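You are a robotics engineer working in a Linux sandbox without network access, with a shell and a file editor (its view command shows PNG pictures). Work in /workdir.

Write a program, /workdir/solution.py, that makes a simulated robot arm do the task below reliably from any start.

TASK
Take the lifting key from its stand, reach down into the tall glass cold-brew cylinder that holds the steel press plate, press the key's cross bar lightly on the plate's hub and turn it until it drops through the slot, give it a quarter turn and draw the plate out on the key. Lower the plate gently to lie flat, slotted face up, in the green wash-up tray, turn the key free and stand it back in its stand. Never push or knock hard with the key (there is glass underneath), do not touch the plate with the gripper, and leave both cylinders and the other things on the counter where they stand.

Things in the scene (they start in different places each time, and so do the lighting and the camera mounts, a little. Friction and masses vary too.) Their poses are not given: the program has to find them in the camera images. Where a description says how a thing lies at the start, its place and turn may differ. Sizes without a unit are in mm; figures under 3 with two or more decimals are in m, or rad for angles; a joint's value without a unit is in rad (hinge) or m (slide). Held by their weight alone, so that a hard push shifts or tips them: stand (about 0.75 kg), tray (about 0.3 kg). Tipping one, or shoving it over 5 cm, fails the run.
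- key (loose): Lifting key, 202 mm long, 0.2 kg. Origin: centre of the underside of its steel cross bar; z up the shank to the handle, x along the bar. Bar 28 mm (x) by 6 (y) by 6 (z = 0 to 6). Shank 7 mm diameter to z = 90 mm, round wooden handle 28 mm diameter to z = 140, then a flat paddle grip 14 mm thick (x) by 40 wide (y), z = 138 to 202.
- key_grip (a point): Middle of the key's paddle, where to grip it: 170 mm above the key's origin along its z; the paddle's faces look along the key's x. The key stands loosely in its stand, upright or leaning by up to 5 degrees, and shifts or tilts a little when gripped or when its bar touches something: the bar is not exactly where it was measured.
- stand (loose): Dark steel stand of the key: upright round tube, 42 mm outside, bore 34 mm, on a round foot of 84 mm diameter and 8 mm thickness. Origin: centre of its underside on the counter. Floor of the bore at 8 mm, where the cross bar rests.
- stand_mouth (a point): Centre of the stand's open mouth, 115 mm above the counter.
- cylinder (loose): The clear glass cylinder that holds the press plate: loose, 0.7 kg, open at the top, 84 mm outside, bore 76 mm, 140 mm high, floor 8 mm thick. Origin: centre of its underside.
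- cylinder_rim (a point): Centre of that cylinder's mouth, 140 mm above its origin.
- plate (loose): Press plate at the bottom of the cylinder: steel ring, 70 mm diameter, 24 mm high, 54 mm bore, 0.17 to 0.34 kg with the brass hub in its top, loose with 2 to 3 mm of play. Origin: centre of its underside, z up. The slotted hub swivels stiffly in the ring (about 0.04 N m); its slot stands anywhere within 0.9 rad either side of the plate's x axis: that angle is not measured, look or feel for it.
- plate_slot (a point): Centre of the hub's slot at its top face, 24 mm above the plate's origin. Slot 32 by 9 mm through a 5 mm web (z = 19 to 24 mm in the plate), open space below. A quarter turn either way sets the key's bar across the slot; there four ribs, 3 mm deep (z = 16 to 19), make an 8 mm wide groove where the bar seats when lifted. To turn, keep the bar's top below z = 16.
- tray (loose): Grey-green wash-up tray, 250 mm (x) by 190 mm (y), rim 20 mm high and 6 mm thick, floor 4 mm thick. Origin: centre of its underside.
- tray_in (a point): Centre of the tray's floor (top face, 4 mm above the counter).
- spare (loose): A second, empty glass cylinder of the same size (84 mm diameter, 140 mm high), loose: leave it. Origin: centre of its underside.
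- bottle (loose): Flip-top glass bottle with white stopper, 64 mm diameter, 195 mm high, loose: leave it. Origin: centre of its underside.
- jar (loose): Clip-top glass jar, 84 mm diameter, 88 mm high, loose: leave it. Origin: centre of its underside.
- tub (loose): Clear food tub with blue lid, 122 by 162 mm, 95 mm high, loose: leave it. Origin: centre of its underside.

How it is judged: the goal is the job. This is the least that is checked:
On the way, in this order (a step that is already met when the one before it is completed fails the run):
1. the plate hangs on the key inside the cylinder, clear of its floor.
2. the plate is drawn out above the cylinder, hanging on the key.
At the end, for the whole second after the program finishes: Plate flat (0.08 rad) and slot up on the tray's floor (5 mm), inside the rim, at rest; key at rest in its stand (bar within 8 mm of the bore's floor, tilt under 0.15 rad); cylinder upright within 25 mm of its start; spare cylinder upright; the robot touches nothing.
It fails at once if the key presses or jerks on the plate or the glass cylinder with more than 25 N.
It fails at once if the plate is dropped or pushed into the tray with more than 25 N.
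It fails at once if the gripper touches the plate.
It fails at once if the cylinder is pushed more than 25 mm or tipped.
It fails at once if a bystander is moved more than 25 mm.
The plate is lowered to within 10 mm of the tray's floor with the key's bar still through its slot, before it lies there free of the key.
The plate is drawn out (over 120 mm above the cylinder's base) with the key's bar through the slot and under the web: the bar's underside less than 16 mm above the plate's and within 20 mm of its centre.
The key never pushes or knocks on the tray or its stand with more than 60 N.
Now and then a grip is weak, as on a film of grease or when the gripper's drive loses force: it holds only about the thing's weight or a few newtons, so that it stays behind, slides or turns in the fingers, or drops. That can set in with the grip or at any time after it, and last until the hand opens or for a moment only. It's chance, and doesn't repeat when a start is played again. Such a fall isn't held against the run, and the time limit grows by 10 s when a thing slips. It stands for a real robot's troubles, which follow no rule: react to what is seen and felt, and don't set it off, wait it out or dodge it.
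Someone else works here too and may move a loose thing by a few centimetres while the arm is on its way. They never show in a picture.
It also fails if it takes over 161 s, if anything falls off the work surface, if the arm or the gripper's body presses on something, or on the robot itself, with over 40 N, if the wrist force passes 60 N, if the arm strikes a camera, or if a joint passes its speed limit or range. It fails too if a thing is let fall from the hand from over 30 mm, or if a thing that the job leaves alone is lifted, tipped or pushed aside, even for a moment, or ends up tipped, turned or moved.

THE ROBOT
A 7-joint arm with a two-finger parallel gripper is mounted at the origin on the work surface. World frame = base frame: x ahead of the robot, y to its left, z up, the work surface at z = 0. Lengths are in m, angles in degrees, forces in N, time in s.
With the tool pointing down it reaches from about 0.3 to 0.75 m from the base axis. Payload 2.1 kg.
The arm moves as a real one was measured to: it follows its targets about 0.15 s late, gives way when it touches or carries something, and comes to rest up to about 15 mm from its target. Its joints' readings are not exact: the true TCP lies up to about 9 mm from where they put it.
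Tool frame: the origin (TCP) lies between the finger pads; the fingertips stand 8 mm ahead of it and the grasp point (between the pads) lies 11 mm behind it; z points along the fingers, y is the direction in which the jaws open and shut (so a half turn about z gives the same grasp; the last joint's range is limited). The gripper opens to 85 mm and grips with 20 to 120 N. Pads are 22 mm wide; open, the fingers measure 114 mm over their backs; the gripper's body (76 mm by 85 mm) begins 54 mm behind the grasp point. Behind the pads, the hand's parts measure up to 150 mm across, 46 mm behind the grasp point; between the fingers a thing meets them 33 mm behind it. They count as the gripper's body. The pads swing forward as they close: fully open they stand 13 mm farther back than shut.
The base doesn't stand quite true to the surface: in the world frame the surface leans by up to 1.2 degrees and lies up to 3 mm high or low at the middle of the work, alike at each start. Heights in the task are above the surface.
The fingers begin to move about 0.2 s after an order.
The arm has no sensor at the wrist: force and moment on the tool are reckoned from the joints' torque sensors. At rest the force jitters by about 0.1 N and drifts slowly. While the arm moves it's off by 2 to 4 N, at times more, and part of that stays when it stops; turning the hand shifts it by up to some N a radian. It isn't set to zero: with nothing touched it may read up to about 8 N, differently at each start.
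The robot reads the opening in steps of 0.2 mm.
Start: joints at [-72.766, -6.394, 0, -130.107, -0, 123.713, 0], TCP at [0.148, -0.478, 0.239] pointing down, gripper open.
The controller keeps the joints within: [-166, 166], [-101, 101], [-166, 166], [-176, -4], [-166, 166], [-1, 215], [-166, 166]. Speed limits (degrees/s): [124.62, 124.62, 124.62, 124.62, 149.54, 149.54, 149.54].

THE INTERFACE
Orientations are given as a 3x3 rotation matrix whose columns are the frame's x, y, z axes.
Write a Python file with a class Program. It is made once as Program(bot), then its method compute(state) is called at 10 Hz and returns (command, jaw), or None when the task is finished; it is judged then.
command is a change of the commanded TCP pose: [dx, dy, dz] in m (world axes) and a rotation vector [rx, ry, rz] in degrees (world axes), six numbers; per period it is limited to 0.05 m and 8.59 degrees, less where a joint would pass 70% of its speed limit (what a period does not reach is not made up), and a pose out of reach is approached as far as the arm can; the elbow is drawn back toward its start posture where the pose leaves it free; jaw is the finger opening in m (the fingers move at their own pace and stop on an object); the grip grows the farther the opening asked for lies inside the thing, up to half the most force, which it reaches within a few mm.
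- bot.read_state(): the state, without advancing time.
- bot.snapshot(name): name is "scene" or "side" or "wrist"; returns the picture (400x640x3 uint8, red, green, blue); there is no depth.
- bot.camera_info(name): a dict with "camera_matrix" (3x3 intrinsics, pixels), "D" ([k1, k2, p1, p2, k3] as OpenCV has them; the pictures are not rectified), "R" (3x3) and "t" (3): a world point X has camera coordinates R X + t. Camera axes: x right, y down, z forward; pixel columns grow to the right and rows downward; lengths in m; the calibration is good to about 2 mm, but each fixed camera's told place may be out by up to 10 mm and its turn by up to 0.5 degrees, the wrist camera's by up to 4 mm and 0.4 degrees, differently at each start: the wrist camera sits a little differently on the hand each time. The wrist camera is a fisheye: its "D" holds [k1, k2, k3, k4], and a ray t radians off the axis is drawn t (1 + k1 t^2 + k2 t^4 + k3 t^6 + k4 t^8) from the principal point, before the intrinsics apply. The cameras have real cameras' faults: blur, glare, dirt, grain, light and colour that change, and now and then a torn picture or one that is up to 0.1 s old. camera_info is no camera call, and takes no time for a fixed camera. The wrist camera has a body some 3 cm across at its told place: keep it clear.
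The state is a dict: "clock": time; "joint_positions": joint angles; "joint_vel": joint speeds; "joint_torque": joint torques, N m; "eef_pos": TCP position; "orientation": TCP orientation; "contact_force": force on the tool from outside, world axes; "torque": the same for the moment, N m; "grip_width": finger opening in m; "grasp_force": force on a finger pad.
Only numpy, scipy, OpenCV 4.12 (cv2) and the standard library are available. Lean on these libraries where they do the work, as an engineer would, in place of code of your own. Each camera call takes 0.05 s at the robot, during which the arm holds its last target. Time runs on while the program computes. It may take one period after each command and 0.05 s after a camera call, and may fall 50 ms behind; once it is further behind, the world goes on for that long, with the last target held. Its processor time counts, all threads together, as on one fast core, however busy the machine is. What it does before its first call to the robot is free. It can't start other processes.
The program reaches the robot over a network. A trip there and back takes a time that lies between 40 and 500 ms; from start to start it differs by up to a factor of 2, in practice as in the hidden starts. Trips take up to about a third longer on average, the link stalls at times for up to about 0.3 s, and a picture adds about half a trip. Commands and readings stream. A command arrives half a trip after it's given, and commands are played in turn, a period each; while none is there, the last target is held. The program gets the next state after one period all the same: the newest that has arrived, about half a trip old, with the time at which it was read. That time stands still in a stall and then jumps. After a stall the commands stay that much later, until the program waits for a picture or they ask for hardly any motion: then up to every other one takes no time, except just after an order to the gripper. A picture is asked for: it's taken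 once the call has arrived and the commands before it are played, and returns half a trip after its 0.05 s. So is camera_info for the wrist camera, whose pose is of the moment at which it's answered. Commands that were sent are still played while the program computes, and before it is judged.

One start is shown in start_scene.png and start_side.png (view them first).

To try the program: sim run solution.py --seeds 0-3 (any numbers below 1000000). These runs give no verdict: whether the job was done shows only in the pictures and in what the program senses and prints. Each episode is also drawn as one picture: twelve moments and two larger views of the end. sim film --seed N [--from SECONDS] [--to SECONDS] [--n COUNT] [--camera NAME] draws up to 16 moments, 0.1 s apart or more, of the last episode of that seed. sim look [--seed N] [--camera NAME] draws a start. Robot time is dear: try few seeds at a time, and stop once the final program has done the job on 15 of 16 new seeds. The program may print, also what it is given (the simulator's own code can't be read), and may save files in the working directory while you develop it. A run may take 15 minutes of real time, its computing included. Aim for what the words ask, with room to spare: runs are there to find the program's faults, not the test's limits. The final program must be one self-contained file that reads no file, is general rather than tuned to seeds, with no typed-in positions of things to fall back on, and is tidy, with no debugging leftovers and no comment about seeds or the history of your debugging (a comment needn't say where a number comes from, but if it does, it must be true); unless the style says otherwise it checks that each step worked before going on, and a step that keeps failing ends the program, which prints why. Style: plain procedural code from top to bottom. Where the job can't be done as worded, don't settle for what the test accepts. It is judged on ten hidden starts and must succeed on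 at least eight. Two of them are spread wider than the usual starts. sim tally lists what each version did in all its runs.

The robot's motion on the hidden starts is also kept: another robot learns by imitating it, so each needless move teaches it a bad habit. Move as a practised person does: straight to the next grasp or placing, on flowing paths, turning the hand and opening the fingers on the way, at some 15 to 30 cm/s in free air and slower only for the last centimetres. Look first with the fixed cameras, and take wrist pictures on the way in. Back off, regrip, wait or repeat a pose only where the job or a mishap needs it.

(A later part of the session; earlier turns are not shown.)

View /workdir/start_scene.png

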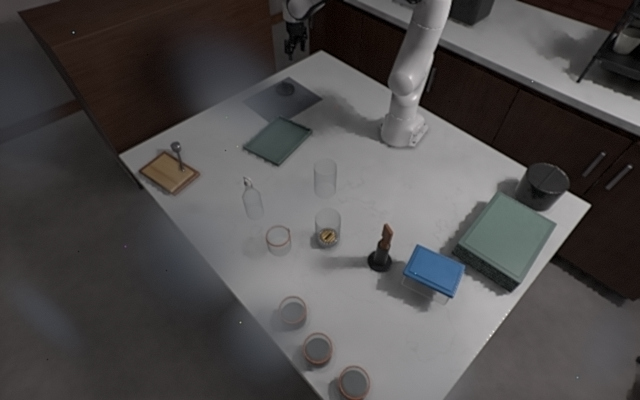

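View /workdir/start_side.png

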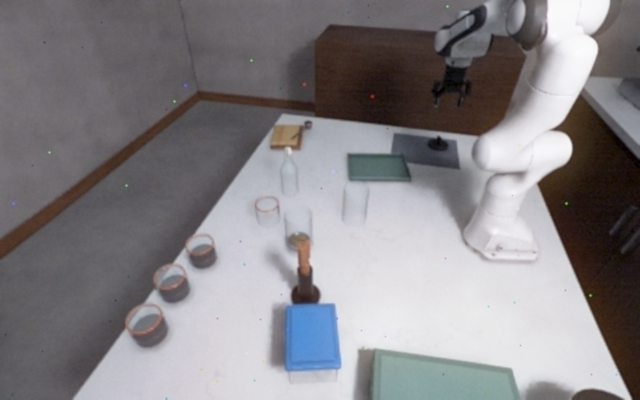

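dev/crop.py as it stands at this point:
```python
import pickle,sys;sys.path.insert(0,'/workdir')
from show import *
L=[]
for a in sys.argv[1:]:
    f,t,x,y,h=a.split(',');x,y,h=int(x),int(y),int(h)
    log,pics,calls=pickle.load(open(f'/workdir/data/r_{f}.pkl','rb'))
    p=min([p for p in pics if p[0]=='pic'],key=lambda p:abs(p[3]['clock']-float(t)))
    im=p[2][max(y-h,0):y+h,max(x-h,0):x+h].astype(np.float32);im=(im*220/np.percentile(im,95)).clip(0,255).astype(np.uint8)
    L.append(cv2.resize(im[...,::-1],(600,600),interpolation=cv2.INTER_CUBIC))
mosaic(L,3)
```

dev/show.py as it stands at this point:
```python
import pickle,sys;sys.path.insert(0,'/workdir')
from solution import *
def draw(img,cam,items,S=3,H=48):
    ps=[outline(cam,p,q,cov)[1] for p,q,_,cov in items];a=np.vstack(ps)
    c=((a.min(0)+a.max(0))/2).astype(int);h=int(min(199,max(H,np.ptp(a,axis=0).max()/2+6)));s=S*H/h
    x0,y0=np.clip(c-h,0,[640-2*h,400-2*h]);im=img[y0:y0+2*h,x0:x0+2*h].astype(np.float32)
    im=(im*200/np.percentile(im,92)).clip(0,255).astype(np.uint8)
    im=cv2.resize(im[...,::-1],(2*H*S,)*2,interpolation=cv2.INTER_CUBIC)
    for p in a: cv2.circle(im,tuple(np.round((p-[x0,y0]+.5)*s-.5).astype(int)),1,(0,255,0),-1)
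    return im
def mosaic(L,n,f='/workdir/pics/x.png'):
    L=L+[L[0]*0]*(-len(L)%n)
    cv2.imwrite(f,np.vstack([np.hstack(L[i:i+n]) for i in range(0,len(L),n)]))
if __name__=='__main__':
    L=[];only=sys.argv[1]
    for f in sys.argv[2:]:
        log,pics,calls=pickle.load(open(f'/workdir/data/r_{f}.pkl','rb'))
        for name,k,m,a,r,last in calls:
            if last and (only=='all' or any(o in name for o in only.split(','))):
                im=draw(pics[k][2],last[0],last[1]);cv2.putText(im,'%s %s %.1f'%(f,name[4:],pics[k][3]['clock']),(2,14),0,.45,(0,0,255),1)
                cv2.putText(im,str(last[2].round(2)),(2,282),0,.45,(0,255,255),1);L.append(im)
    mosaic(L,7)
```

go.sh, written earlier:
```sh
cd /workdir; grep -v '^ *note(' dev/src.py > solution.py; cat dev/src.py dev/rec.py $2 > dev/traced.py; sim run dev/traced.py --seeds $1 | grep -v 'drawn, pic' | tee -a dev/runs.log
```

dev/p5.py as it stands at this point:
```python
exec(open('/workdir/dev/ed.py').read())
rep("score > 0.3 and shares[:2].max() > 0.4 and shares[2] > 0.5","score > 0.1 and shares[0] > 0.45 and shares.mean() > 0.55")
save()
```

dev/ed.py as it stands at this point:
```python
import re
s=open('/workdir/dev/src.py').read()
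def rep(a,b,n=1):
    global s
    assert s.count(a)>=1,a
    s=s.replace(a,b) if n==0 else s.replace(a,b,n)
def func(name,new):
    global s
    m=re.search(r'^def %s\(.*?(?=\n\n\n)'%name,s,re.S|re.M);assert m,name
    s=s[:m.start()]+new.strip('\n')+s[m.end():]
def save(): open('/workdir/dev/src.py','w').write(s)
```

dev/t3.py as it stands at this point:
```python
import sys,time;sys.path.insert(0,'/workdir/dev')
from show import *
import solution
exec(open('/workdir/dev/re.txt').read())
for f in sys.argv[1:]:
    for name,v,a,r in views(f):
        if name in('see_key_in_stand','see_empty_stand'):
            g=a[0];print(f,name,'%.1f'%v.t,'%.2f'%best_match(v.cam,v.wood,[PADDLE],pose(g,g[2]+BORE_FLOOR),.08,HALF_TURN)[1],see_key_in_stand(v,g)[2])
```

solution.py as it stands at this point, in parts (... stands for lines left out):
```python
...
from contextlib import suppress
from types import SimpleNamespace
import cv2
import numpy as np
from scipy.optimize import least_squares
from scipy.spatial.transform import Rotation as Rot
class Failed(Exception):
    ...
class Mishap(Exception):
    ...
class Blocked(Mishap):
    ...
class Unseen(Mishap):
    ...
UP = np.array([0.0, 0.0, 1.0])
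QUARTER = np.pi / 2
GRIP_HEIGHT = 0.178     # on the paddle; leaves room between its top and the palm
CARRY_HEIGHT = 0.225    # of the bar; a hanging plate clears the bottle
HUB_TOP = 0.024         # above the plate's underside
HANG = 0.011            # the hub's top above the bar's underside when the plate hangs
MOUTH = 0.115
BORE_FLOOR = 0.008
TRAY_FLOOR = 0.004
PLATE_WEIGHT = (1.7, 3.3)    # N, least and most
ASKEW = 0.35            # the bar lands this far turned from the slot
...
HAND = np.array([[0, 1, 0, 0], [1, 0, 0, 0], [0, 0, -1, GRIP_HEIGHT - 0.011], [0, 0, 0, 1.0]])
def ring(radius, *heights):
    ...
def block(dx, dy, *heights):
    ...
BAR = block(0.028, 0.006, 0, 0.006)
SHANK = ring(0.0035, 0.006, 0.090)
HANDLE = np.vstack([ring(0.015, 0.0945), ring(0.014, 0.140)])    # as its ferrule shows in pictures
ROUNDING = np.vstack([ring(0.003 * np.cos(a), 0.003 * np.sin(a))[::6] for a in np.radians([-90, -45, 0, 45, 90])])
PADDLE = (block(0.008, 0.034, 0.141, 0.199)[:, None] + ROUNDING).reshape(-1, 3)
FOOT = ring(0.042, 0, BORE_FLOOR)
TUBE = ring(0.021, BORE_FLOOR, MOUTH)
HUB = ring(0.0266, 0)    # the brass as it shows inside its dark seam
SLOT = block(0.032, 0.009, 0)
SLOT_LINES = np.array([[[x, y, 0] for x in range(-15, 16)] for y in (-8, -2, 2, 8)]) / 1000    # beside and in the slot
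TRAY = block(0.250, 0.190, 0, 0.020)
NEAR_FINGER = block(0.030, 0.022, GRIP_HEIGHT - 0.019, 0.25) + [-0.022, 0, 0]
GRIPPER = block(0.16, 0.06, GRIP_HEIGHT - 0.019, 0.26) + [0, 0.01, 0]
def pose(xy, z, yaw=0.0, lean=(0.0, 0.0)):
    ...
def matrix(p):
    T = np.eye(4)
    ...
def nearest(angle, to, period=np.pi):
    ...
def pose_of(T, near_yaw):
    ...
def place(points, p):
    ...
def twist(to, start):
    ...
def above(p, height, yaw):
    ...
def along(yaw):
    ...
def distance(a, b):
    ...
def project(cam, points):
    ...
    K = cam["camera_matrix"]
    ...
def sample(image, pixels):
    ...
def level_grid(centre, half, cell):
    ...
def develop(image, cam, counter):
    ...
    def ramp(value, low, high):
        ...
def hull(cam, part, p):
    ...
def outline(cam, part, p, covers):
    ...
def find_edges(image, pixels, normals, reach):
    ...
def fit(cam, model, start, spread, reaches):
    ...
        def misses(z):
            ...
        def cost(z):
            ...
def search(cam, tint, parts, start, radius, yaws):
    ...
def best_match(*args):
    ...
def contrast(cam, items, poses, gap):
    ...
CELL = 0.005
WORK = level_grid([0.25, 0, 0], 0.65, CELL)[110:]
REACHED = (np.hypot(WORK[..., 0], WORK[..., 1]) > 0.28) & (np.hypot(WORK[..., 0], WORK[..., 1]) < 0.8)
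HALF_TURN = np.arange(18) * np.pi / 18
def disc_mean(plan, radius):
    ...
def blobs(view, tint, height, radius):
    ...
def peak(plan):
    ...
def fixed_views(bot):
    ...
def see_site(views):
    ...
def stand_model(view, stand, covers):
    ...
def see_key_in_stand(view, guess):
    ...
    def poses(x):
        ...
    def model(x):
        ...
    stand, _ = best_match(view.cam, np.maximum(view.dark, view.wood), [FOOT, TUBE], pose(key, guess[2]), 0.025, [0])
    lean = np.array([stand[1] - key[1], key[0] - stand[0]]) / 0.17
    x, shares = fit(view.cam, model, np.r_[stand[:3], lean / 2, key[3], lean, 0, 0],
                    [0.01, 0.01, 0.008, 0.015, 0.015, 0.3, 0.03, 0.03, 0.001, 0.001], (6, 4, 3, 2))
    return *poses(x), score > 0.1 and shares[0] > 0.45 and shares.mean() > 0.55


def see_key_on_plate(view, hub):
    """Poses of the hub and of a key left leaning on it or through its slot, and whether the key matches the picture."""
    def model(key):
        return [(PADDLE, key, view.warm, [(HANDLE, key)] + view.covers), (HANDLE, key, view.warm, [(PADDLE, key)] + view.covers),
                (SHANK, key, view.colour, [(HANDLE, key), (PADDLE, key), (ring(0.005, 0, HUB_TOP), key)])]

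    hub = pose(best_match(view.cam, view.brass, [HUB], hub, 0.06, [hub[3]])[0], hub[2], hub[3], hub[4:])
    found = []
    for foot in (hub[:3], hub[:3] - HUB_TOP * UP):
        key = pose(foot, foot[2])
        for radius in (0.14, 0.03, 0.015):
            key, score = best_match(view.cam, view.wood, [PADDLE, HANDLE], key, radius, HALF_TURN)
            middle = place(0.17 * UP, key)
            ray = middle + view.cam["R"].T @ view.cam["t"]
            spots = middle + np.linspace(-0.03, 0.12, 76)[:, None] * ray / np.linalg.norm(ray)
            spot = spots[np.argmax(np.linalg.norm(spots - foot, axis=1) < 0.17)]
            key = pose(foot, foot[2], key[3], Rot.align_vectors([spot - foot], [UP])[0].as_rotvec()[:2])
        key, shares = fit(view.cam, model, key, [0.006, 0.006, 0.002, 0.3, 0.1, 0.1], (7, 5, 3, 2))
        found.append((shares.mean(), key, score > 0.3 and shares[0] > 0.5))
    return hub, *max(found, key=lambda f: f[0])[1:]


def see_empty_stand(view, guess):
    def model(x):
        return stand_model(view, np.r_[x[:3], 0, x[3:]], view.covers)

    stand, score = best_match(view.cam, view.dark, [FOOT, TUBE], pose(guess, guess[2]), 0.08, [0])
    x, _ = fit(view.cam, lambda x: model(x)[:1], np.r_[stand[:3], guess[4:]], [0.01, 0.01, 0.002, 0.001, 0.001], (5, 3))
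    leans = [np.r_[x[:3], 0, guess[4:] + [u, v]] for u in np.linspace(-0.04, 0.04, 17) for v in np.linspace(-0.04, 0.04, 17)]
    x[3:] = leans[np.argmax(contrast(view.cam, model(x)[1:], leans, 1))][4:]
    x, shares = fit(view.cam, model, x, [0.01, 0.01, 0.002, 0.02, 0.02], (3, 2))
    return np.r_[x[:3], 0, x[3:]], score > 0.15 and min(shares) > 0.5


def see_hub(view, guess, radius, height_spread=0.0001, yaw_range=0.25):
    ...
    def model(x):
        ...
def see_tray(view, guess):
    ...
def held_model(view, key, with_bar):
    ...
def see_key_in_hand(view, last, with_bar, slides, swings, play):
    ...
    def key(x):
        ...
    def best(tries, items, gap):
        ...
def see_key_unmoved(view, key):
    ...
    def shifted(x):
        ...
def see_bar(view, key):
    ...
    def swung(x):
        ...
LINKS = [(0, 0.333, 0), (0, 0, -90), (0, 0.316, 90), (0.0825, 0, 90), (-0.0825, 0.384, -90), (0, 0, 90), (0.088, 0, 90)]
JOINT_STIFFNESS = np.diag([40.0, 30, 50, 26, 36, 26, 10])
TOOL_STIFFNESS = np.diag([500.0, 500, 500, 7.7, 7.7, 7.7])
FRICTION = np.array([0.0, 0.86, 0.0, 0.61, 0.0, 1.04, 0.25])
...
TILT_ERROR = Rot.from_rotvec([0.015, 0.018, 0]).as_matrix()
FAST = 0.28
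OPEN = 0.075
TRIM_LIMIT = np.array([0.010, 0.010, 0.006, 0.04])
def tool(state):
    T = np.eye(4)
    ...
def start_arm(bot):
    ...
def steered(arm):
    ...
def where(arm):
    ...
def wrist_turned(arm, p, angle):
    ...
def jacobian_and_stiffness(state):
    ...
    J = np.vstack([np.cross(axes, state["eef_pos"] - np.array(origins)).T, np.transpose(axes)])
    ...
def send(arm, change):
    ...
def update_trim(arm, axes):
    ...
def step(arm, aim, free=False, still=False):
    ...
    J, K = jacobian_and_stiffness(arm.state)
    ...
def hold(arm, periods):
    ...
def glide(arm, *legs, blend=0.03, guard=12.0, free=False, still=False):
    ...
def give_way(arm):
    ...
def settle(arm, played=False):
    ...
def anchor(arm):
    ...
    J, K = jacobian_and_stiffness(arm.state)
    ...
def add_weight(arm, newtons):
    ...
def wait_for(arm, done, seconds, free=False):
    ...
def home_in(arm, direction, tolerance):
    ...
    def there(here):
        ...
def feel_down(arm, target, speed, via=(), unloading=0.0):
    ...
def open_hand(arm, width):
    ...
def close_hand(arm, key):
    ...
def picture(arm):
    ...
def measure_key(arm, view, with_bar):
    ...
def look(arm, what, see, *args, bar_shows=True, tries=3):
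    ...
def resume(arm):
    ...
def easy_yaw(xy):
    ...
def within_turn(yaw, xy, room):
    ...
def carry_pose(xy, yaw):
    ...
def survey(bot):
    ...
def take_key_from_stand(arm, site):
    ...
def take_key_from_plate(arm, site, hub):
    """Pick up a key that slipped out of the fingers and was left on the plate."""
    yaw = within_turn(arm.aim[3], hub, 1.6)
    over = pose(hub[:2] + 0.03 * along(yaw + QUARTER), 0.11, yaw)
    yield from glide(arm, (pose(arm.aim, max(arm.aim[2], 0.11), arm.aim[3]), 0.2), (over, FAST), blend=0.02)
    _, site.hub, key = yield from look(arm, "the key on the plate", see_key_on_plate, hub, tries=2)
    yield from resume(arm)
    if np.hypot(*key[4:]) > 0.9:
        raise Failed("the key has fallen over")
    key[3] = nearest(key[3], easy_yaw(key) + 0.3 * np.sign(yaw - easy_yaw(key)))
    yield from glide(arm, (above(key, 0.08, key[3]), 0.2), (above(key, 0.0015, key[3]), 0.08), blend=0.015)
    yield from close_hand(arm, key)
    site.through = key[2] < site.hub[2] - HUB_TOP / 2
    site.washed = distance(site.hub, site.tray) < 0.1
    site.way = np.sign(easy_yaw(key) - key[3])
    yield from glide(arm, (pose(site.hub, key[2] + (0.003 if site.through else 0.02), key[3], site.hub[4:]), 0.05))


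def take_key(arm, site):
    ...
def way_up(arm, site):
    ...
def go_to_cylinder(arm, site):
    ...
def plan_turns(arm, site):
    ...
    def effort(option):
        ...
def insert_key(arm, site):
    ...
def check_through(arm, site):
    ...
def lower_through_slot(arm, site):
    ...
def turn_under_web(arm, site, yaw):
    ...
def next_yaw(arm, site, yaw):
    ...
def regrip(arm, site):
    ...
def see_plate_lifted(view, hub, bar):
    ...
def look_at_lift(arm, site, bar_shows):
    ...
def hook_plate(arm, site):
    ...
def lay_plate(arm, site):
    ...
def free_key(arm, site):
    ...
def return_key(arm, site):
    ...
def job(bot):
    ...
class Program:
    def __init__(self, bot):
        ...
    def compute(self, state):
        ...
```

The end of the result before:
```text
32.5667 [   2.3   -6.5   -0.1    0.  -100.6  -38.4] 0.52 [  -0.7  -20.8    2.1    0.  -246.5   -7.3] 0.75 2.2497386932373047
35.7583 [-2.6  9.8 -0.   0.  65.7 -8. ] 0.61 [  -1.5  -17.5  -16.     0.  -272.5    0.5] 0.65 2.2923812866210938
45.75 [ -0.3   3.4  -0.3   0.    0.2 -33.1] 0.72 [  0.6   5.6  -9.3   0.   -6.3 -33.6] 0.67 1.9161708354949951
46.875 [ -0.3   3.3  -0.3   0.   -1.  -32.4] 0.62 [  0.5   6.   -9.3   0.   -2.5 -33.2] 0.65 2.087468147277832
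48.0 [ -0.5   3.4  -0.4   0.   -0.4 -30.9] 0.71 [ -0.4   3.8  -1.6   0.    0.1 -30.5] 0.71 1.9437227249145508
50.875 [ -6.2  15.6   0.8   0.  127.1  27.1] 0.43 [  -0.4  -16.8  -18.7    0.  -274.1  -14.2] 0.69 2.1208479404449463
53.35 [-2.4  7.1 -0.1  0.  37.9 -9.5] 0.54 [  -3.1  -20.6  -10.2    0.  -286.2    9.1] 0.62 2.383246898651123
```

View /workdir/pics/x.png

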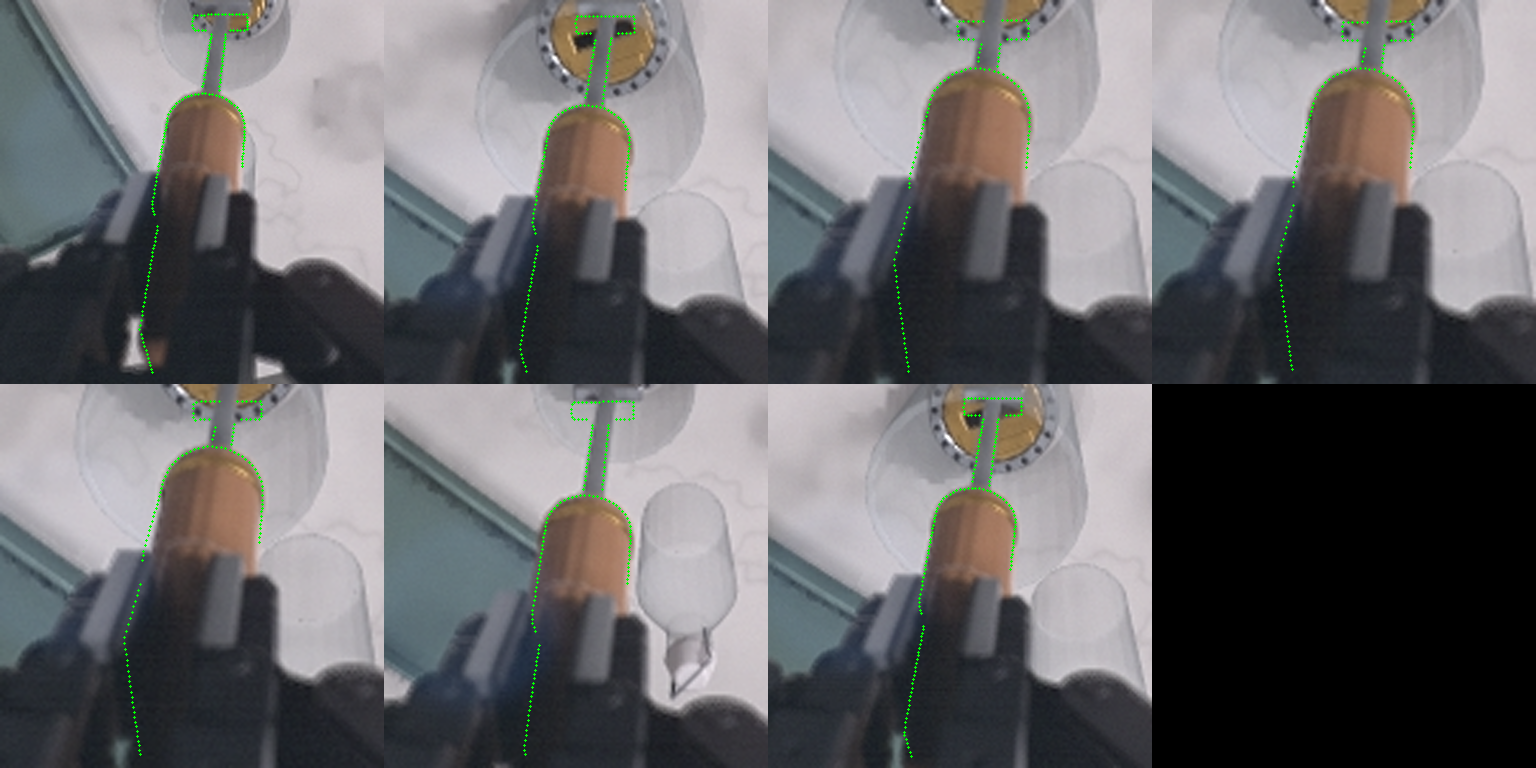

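```bash
cd /workdir && python3 dev/crop.py 5637,24.5,320,250,100; sim film --seed 9 --from 23 --to 29 --n 2 --camera side; ls -t pics | head -2
```

View /workdir/pics/x.png

```text
picture: /workdir/pics/part_6_9.png
part_6_9.png
x.png
```

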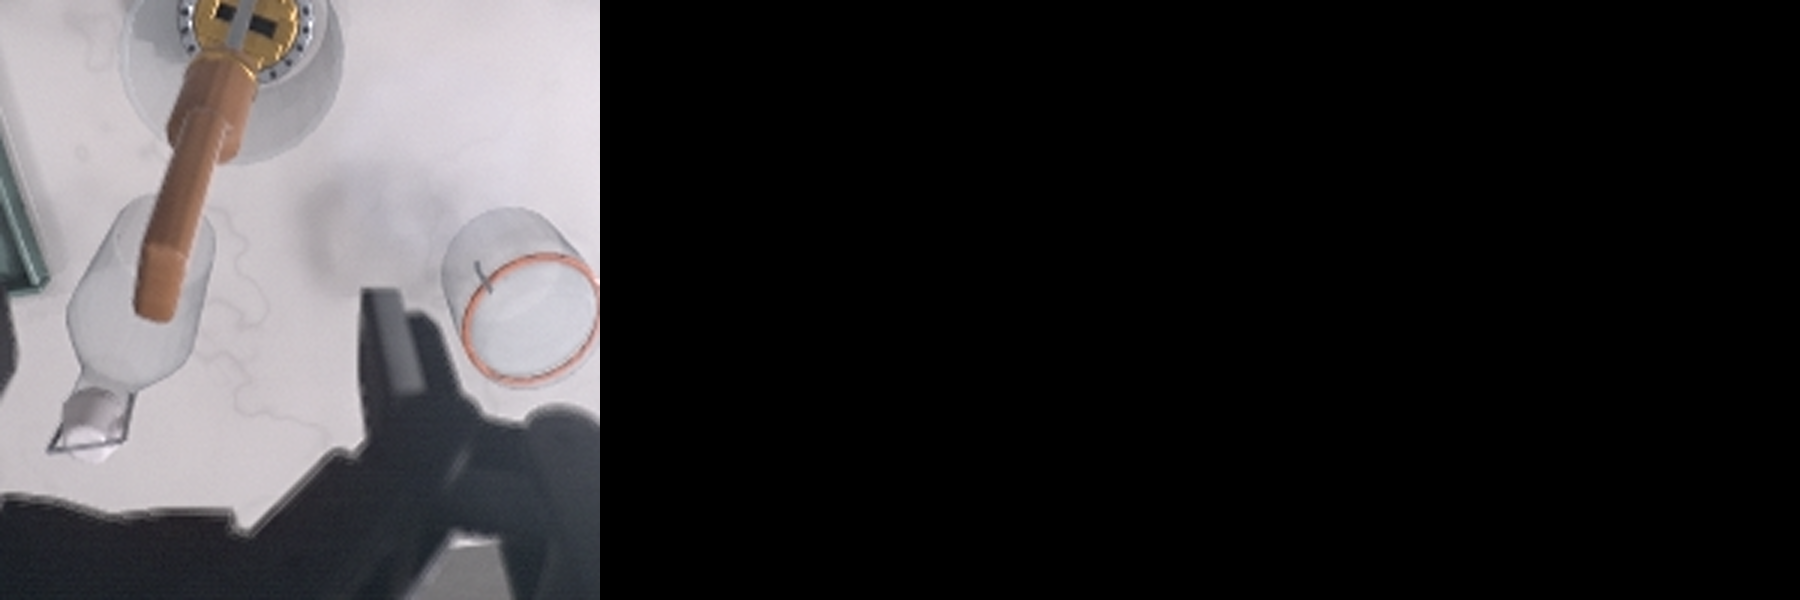

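```bash
cd /workdir && cat > dev/p7.py <<'E'
exec(open('/workdir/dev/ed.py').read())
func('see_key_on_plate','''
def see_key_on_plate(view, hub):
    """Poses of the hub and of a key left leaning on it or through its slot, and whether the key matches the picture."""
    def model(key):
        hidden = [(ring(0.005, 0, hub[2] - key[2] + 0.007), key)]
        return [(PADDLE, key, view.warm, [(HANDLE, key)]), (HANDLE, key, view.warm, [(PADDLE, key)]),
                (SHANK, key, view.colour, [(HANDLE, key), (PADDLE, key)] + hidden)]

    def footed(key, foot):
        """A key standing at foot whose paddle shows at the same spot in the picture."""
        middle = place(0.17 * UP, key)
        ray = middle + view.cam["R"].T @ view.cam["t"]
        spots = middle + np.linspace(-0.05, 0.12, 171)[:, None] * ray / np.linalg.norm(ray)
        spot = spots[np.argmax(np.linalg.norm(spots - foot, axis=1) < 0.17)]
        return pose(foot, foot[2], key[3], Rot.align_vectors([spot - foot], [UP])[0].as_rotvec()[:2])

    hub = pose(best_match(view.cam, view.brass, [HUB], hub, 0.06, [hub[3]])[0], hub[2], hub[3], hub[4:])
    rough = footed(best_match(view.cam, view.wood, [PADDLE, HANDLE], pose(hub, hub[2]), 0.14, HALF_TURN[::3])[0], hub[:3])
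    back = np.array([-rough[5], rough[4], 0]) / np.hypot(*rough[4:])
    found = []
    for foot in hub[:3] + [-HUB_TOP * UP, 0 * back, 0.016 * back, 0.032 * back]:
        key = footed(rough, foot)
        for radius, yaws in ((0.03, HALF_TURN[::2]), (0.012, HALF_TURN)):
            key, score = best_match(view.cam, view.wood, [PADDLE, HANDLE], key, radius, yaws)
            key = footed(key, foot)
        key, shares = fit(view.cam, model, key, [0.005, 0.005, 0.001, 0.3, 0.1, 0.1], (7, 5, 3, 2))
        note(view, key, shares, score)
        found.append((shares.mean(), key, score > 0.2 and shares[0] > 0.5 and shares.mean() > 0.6))
    return hub, *max(found, key=lambda f: f[0])[1:]
'''.replace("        note(view, key, shares, score)\n",""))
save()
E
python3 dev/p7.py; grep -v '^ *note(' dev/src.py > solution.py; cat > dev/t5.py <<'E'
import sys,time;sys.path.insert(0,'/workdir/dev')
from show import *
import solution
exec(open('/workdir/dev/re.txt').read())
np.set_printoptions(precision=2,suppress=True,linewidth=200)
L=[];f0=solution.fit
def fit2(cam,model,*a):
    x,sh=f0(cam,model,*a);print('   ',x*1e3,sh);L.append(draw(v.raw,cam,model(x),S=4,H=60));return x,sh
solution.fit=fit2
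for f in sys.argv[1:]:
  for name,v,a,r in views(f):
    if name=='see_key_on_plate':
        t=time.time();h,k,s=see_key_on_plate(v,*a);print(f,v.t,h*1e3,k*1e3,s,time.time()-t);break
mosaic(L,4)
E
OMP_NUM_THREADS=1 python3 dev/t5.py 5637 5640
```

View /workdir/pics/x.png

```text
    [ 524.38  -57.77    1.1  1195.02   90.2   234.53] [0.74 0.74 0.6 ]
    [ 524.3   -58.67   24.59 1204.85   60.76  173.27] [0.69 0.69 1.  ]
    [ 510.79  -53.56   24.54 1209.79  114.77  314.93] [0.82 0.69 1.  ]
    [ 497.66  -48.06   24.92 1221.45  181.23  477.69] [1.   0.71 1.  ]
5637 24.475 [  527.35   -57.67    24.84 -1993.91     7.66   -10.01] [ 497.66  -48.06   24.92 1221.45  181.23  477.69] True 3.727170944213867
    [ 496.4     1.39    8.   2677.08 -752.49   31.39] [0.14 0.14 0.58]
    [ 502.69    6.69   32.21 2790.28 -640.86  -10.84] [0.28 0.   0.36]
    [ 503.21  -16.3    31.98  -60.   -299.12  -68.36] [0.   0.2  0.42]
    [ 506.7   -31.19   31.99  -50.31 -464.41  -95.14] [0.07 0.17 0.52]
5640 18.6833 [501.53   1.6   32.     0.     6.88 -22.67] [ 496.4     1.39    8.   2677.08 -752.49   31.39] False 3.111018180847168
```

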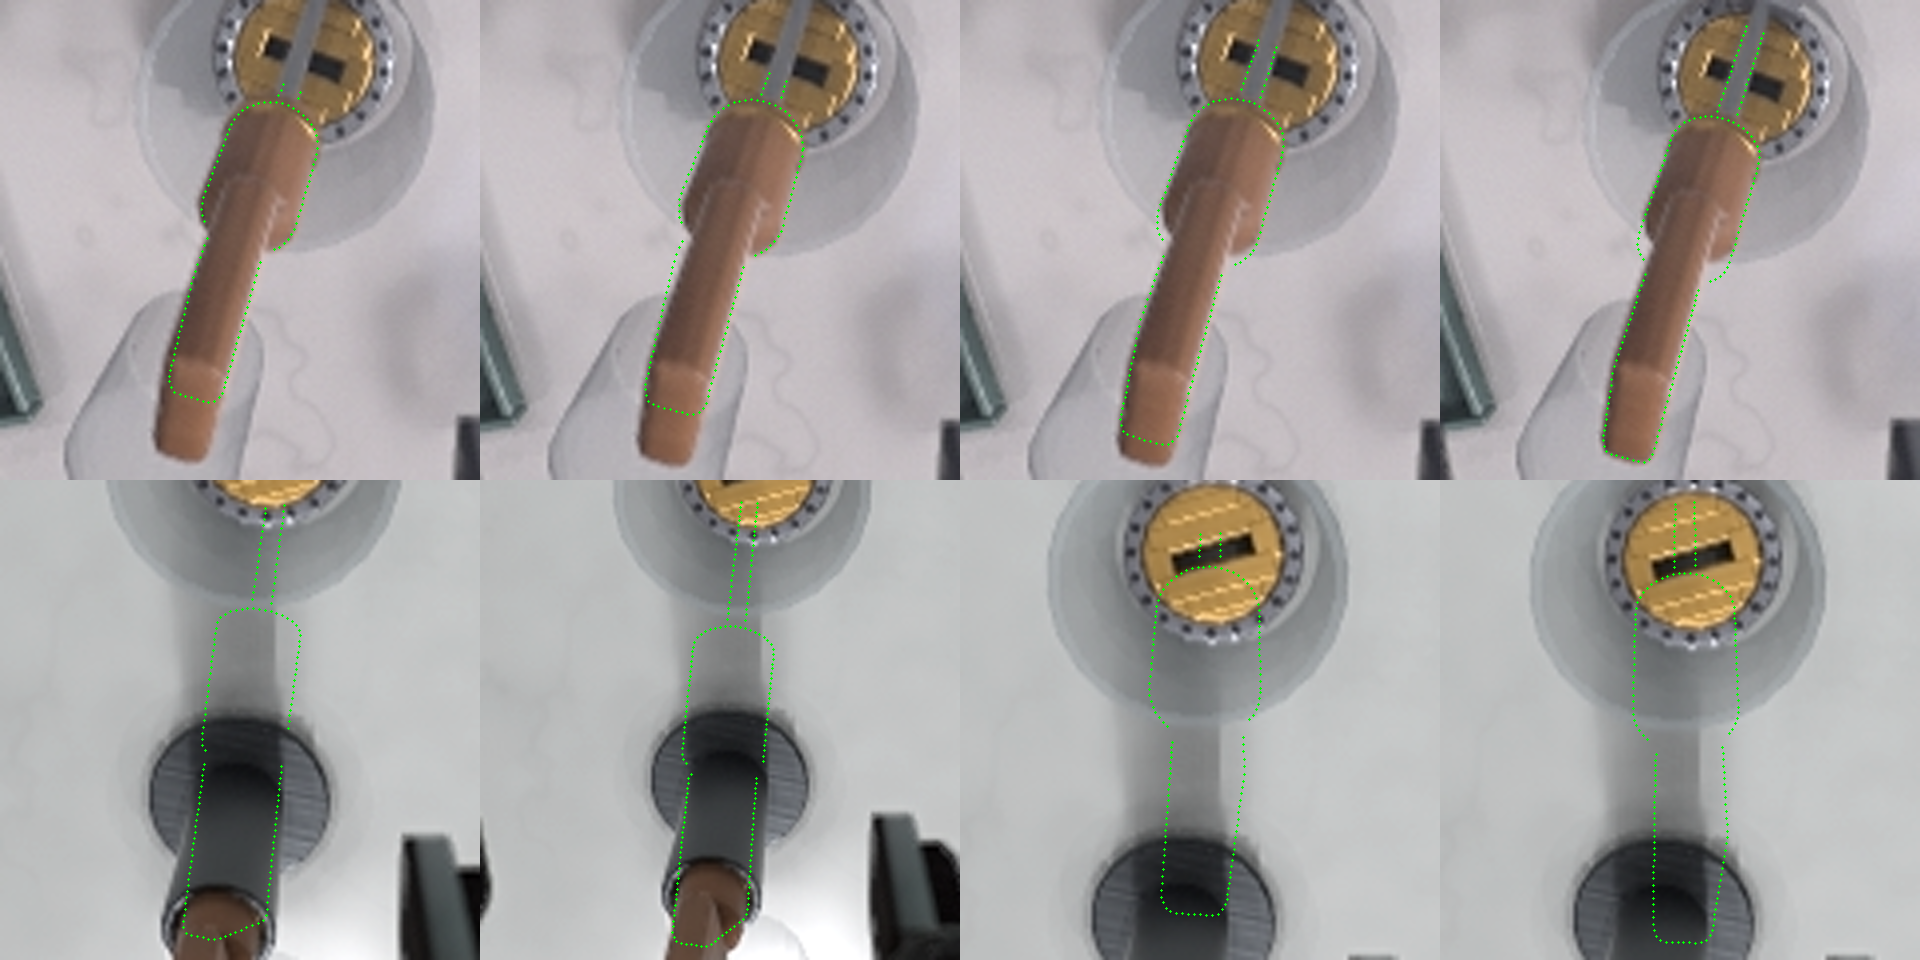

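```bash
cd /workdir && echo '[["go_to_cylinder",1,0,9,0.0155],["lay_plate",1,1,8,0.0155],["insert_key",1,10,6,0.0155],["wrist_turned",2,0,4,0.0142]]' > dev/scen.json; rm -f dev/lock_*; bash dev/go.sh 12,13,14,15 dev/inj.py
```

```text
seed 12: ran (68.67 s, 2.52 s of it while the program computed)
  peaks (forces smoothed over 0.04 s; joint_speed as a share of its limit): {'wrist_N': 6.39, 'joint_speed': 0.43}
  printed:
    /workdir/data/r_12398.pkl
    SCENARIO go_to_cylinder 1 0 9 0.0155
    7.6 the key in its stand [494.9 216.2  -1.    0.   16.2 -22.6] [494.3 213.9   7.  484.7   2.4 -19. ] True err [-0.1  3.4 -3.1 -9.7 18.1  2.1]
    10.8 grip [-0.2 -0.5  0.1 -3.5 -5.2  7.7] 0.013 58.338
    inject at 10.8
    At 12.4 s: the key has left the fingers.
    19.6 the key in its stand [493.4 216.8  -0.1   0.   -1.  -15.2] [493.7 216.7   7.9 438.5 -10.4 -32.9] True err [  1.1  -0.    4.3  -3.4 -10.5  21.4]
    22.0 grip [ -2.2   5.2  -2.4 -10.8  22.3   1. ] 0.013 58.527
    25.3 in hand [ 0.8  7.3  2.   0.  12.5 -0.8] 0.936
    25.3 the hub [  628.3   106.5    33.7 -1055.5    -1.    -15.2] True err [  8.9 -17.7  -0.2   6.5 -27.1 -25.9]
    28.4 bar [-0.7  0.   0.   0.   0.1  4.4] 0.966
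    28.4 the hub [  629.3   107.6    35.7 -1040.6    -1.    -15.2] True err [-1.7  3.8 -0.1 -4.3  9.7 20.3]
    30.3 feel [1.7 0.9 2.8 0.3 0.6 1.4] -0.738
    31.9 dropped True [  0.5  -0.4   2.3 -87.2   3.5   2.7] 0.793 -0.002
    35.9 the slot [  631.6   108.6    33.9 -1050.8    -1.    -15.2] True err [-0.5  2.   2.1 -5.  20.3  8.5]
    36.1 miss along/across 2.037 1.521 -90.547
    39.1 homed [  0.6  -0.1  -0.6  -0.8 -16.7  -4.1]
    41.4 the plate seated [  629.8   107.5    53.7 -1058.      8.2    13.5] True err [ -1.8  -1.3  -2.2   0.7 -20.9  -0.1]
    41.4 in key frame [-0.1  0.4 11.   0.   0.   0. ]
    45.6 the tray [ 505.5 -155.7    1.9  324.7    0.     0. ] True err [-5.5  2.7 -4.5  6.3 -4.2 -2.2]
    45.8 hanging [  -1.1    0.2   11.  1590.5    0.     0. ]
    48.5 feel [ 1.4 -0.4  4.3  0.3 -0.9  1.9] 4.773
    49.3 feel [ 1.4 -0.4  8.2 -0.1 -0.2  1.5] 8.08
    52.9 the slot [ 506.4 -154.6   25.2 1335.7   -1.   -15.2] True err [-0.3  0.4  0.3  0.5  5.5 11.3]
    53.0 miss along/across 1.117 0.393 178.592
    54.0 homed [ 2.3 -0.5 -1.9  0.4 -1.2 -5.1]
    56.0 bar [-0.6 -0.3  0.   0.  -2.3  3.8] 1.0
    56.0 the plate resting [ 504.6 -154.1   30.4 1307.4   -1.   -15.2] True err [ -0.3   1.1   1.1  -1.   -1.6 -10.9]
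    60.1 bar [ 0.7 -0.1  0.   0.  -0.9 -5. ] 1.0
    60.1 the stand [493.5 216.8   0.4   0.    7.1 -16.5] True err [-1.7  2.  -2.2 -5.1 10.3 -0.5]
    62.2 mouth True [-0.1  0.4  3.7 -1.3 -1.1 13.5] 0.354
    64.4 floor True [ 0.   0.   5.6  0.3 -0.5 11.1] 1.086
    66.9 the key in its stand [494.  217.6   0.6   0.   -0.5 -15.5] [493.7 217.    8.6 375.8 -12.5 -26.8] True err [ 4.1 -1.6  4.   1.9 -9.5 -4.6]
    Done.
seed 13: ran (31.3 s, 5.5 s of it while the program computed)
  peaks (forces smoothed over 0.04 s; joint_speed as a share of its limit): {'wrist_N': 3.59, 'joint_speed': 0.49}
  printed:
    /workdir/data/r_12403.pkl
    SCENARIO insert_key 1 10 6 0.0155
    7.6 the key in its stand [586.4 169.9   3.    0.    2.2 -14.5] [586.3 165.9  11.  582.2 -25.3 -10.9] True err [  4.6   5.   -3.   -5.8  21.2 -10.7]
    10.4 grip [  0.7   0.7   0.  -15.2  -7.4  13.6] 0.013 57.671
    13.7 in hand [ 0.1  4.2 -1.5  0.   4.3 -8.5] 0.912
    13.7 the hub [470.2  37.6  28.5 747.7   2.2 -14.5] True err [-10.7   5.8  -0.   -1.4 -20.9   6.2]
    inject at 14.9333
    At 16.2 s: the key has left the fingers.
    19.7 the key on the plate [  471.6    45.3    28.5 -2393.9     2.2   -14.5] [ 471.4   48.8    4.5 1974.6 -398.6  591.7] False err [ 4.1  5.8 -0.6 -2.8 16.5 -4.7]
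    23.0 the key on the plate [  471.6    45.3    28.5 -2393.9     2.2   -14.5] [ 469.8   47.9    4.5 1936.  -407.3  605.1] False err [ 4.1  6.1 -0.5 -3.1 17.4 -4.7]
    27.4 the key in its stand [690.6 131.7   3.6   0.  -73.8 -74.6] [ 698.3  125.1   11.6 1287.  -138.6 -146.1] False err [-5.7  1.3  0.3 -2.4 22.6  8.5]
    28.6 the key in its stand [694.8 126.5   3.    0.  -73.8 -75.9] [ 703.3  118.5   11.  1201.8 -149.7 -158.9] False err [-5.6  0.7  0.2 -2.8 20.8  8.1]
    29.7 the key in its stand [693.5 128.6   1.    0.  -73.  -76.6] [ 702.1  122.4    9.  1237.  -134.4 -155.3] False err [-5.4  0.2  0.2 -3.  19.3  7.7]
    Stopped: the key stands neither in its stand nor on the plate.
seed 14: ran (63.32 s, 8.26 s of it while the program computed)
  peaks (forces smoothed over 0.04 s; joint_speed as a share of its limit): {'wrist_N': 5.83, 'joint_speed': 0.49}
  printed:
    /workdir/data/r_12401.pkl
    SCENARIO lay_plate 1 1 8 0.0155
    7.8 the key in its stand [609.7 123.    1.2   0.   -0.  -19.1] [ 609.   120.3    9.2 2763.2  -15.2  -17.5] True err [  6.7   3.8  -3.2  -5.4  18.1 -17.7]
    10.7 grip [-4.1  1.1  0.5 -1.5 -4.  22.5] 0.013 58.374
    14.0 in hand [ 0.9  6.4 -1.5  0.  11.6 -8.8] 0.85
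    14.0 the hub [  559.9   238.1    29.8 -1024.4    -0.    -19.1] True err [-3.  11.7 -0.7 -5.4 -7.3  4.5]
    16.8 bar [-0.5  0.7  0.   0.   4.9  3.3] 1.0
    16.8 the hub [  559.2   240.     30.9 -1045.2    -0.    -19.1] True err [-1.3 -2.6 -1.6  1.7 -8.4 -0.8]
    18.7 feel [-0.4  0.3  5.6 -0.7  2.1 -2. ] 3.18
    20.4 dropped True [  0.5  -1.4   2.3 101.2  -4.2  -4.6] 0.111 0.001
    24.5 the slot [  560.2   235.4    32.  -1015.5    -0.    -19.1] True err [ -0.6  -1.6  -0.2   2.3 -18.4  -2.9]
    24.7 miss along/across 3.453 0.016 91.196
    25.9 homed [ 0.7  0.8 -1.2 -4.5 -0.4  0.4]
    28.4 the plate askew [  568.9   222.     51.8 -1073.7   -17.1   -18.7] True err [-0.2  0.9 -2.2 -0.9  9.6  4.1]
    28.5 in key frame [-0.1 17.  10.6  0.   0.   0. ]
    32.1 the slot [  562.2   235.1    32.  -1073.6    -0.    -19.1] True err [ 2.4  1.6  2.6 -1.6 14.5  1.7]
    32.2 miss along/across 1.45 -1.183 86.762
    33.8 homed [ 0.7  0.4 -0.9  4.  -0.3  0.4]
    36.3 the plate seated [  561.6   235.6    49.9 -1079.5   -14.3   -13.6] True err [ 0.2  0.5 -4.1 -3.  -2.   7.5]
    36.4 in key frame [ 0.8 -0.9 11.   0.   0.   0. ]
    inject at 36.5917
    At 38.2 s: the key has left the fingers.
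    44.0 the key in its stand [552.  232.8   1.4   0.   76.  -20.2] [557.3 239.6   9.4 -78.5 142.1 -68.7] False err [-0.3 -0.6 -2.6 -4.  -1.8 -3.8]
    45.3 the key in its stand [552.2 233.    0.2   0.   75.7 -22.7] [557.9 240.9   8.2 -96.2 153.  -73.8] False err [-0.3 -0.6 -2.6 -3.7 -1.8 -3.8]
    46.6 the key in its stand [552.3 232.9   1.    0.   73.8 -23.5] [557.6 239.8   9.  -89.3 140.8 -70.5] False err [-0.3 -0.6 -2.6 -3.6 -1.8 -3.8]
    49.2 the key on the plate [  559.    236.9    29.8 -1024.4    -0.    -19.1] [ 559.3  244.6   30.  1690.5 -285.2  545.4] False err [-5.6  6.8 -1.1 -2.8 22.5  0.1]
    52.0 the key on the plate [  559.    236.9    29.8 -1024.4    -0.    -19.1] [ 559.9  239.6    5.9 1276.4 -412.6  665. ] False err [-5.2  6.1 -1.1 -3.8 22.  -0.2]
    57.3 the key on the plate [ 344.5 -400.5   28.     0.    -0.   -19.1] [ 346.2 -401.6    4.  2314.9 -458.   424.6] False err [ 4.4 -5.3 -0.9  5.  -4.3 11.6]
    60.2 the key on the plate [ 344.4 -400.6   28.     0.    -0.   -19.1] [ 345.3 -402.3    4.  2215.1 -438.7  376.7] False err [ 4.  -5.6 -0.7  5.4 -5.8 12.6]
    Stopped: the key stands neither in its stand nor on the plate.
seed 15: ran (11.27 s, 1.4 s of it while the program computed)
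  peaks (forces smoothed over 0.04 s; joint_speed as a share of its limit): {'wrist_N': 0.86, 'joint_speed': 0.25}
  printed:
    /workdir/data/r_12404.pkl
    SCENARIO wrist_turned 2 0 4 0.0142
    7.4 the key in its stand [514.7 364.6  -9.9   0.   74.9   9.5] [512.6 372.5  -1.9 928.5 147.7  38.6] False err [-1.9  2.5 -1.7 -5.8 13.8 12. ]
    8.6 the key in its stand [513.1 362.7   1.1   0.   71.   21.3] [ 509.8  367.1    9.1 1030.4  106.9   62.5] False err [ 0.  -0.3 -2.2 -3.1  4.7  8.2]
    9.7 the key in its stand [513.1 366.4   4.5   0.   67.6  28.4] [ 511.6  372.    12.5 1529.   115.9   54.4] False err [ 1.8 -2.9 -2.6 -0.8 -3.5  4.6]
    Stopped: the key stands neither in its stand nor on the plate.
4 run
```

```bash
cd /workdir && python3 - <<'E'
import pickle,cv2,numpy as np
def P(f,t=None,name='wrist'):
    log,pics,calls=pickle.load(open(f'data/r_{f}.pkl','rb'))
    c=[p for p in pics if p[0]=='pic' and p[1]==name]
    if name=='scene': print(calls[0][4])
    return (c[0] if t is None else min(c,key=lambda p:abs(p[3]['clock']-t)))[2][...,::-1]
cv2.imwrite('pics/x.png',np.vstack([np.hstack([P(12404,None,'scene'),P(12404,None,'side'),P(12404)]),np.hstack([P(12403,19.7),P(12401,44),P(12401,49.2)])]))
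E
```

View /workdir/pics/x.png

```text
(namespace(stand=array([0.585, 0.26 , 0.   , 0.   , 0.   , 0.   ]), key_yaw=np.float64(0.0), tray=array([ 0.545     , -0.205     ,  0.        ,  0.17453293,  0.        ,
        0.        ]), hub=array([0.47 , 0.06 , 0.032, 0.   , 0.   , 0.   ]), hubs=array([[0.47 , 0.06 ],
       [0.47 , 0.06 ],
       [0.615, 0.195]])), array([0.8470468, 0.4830662, 0.8126587], dtype=float32))
```

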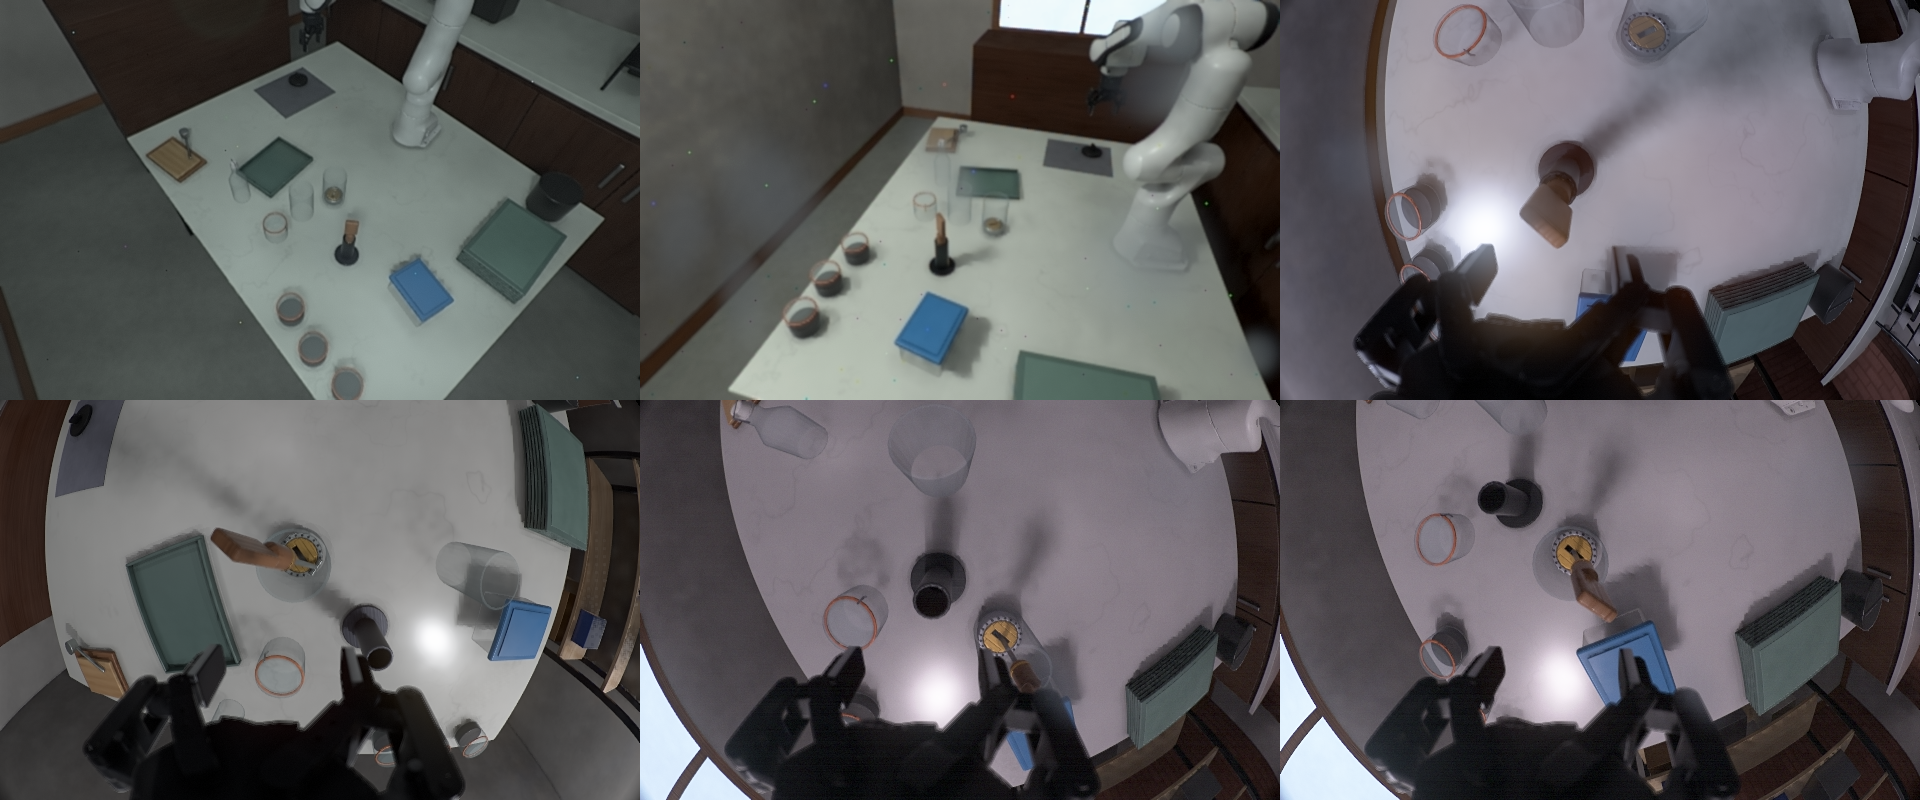

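```bash
cd /workdir && cat > dev/t6.py <<'E'
import sys,time;sys.path.insert(0,'/workdir/dev')
from show import *
exec(open('/workdir/dev/re.txt').read())
R=[]
for f,t in (('12404',7.4),('12403',19.7),('12401',49.2)):
  for name,v,a,r in views(f):
    if abs(v.t-t)<.4:
        R.append(np.hstack([cv2.convertScaleAbs(v.raw[...,::-1],alpha=1.3)]+[cv2.cvtColor((m*255).clip(0,255).astype(np.uint8),cv2.COLOR_GRAY2BGR) for m in (v.wood,v.warm*3+.3)]));break
cv2.imwrite('/workdir/pics/x.png',np.vstack(R))
E
OMP_NUM_THREADS=1 python3 dev/t6.py
```

View /workdir/pics/x.png

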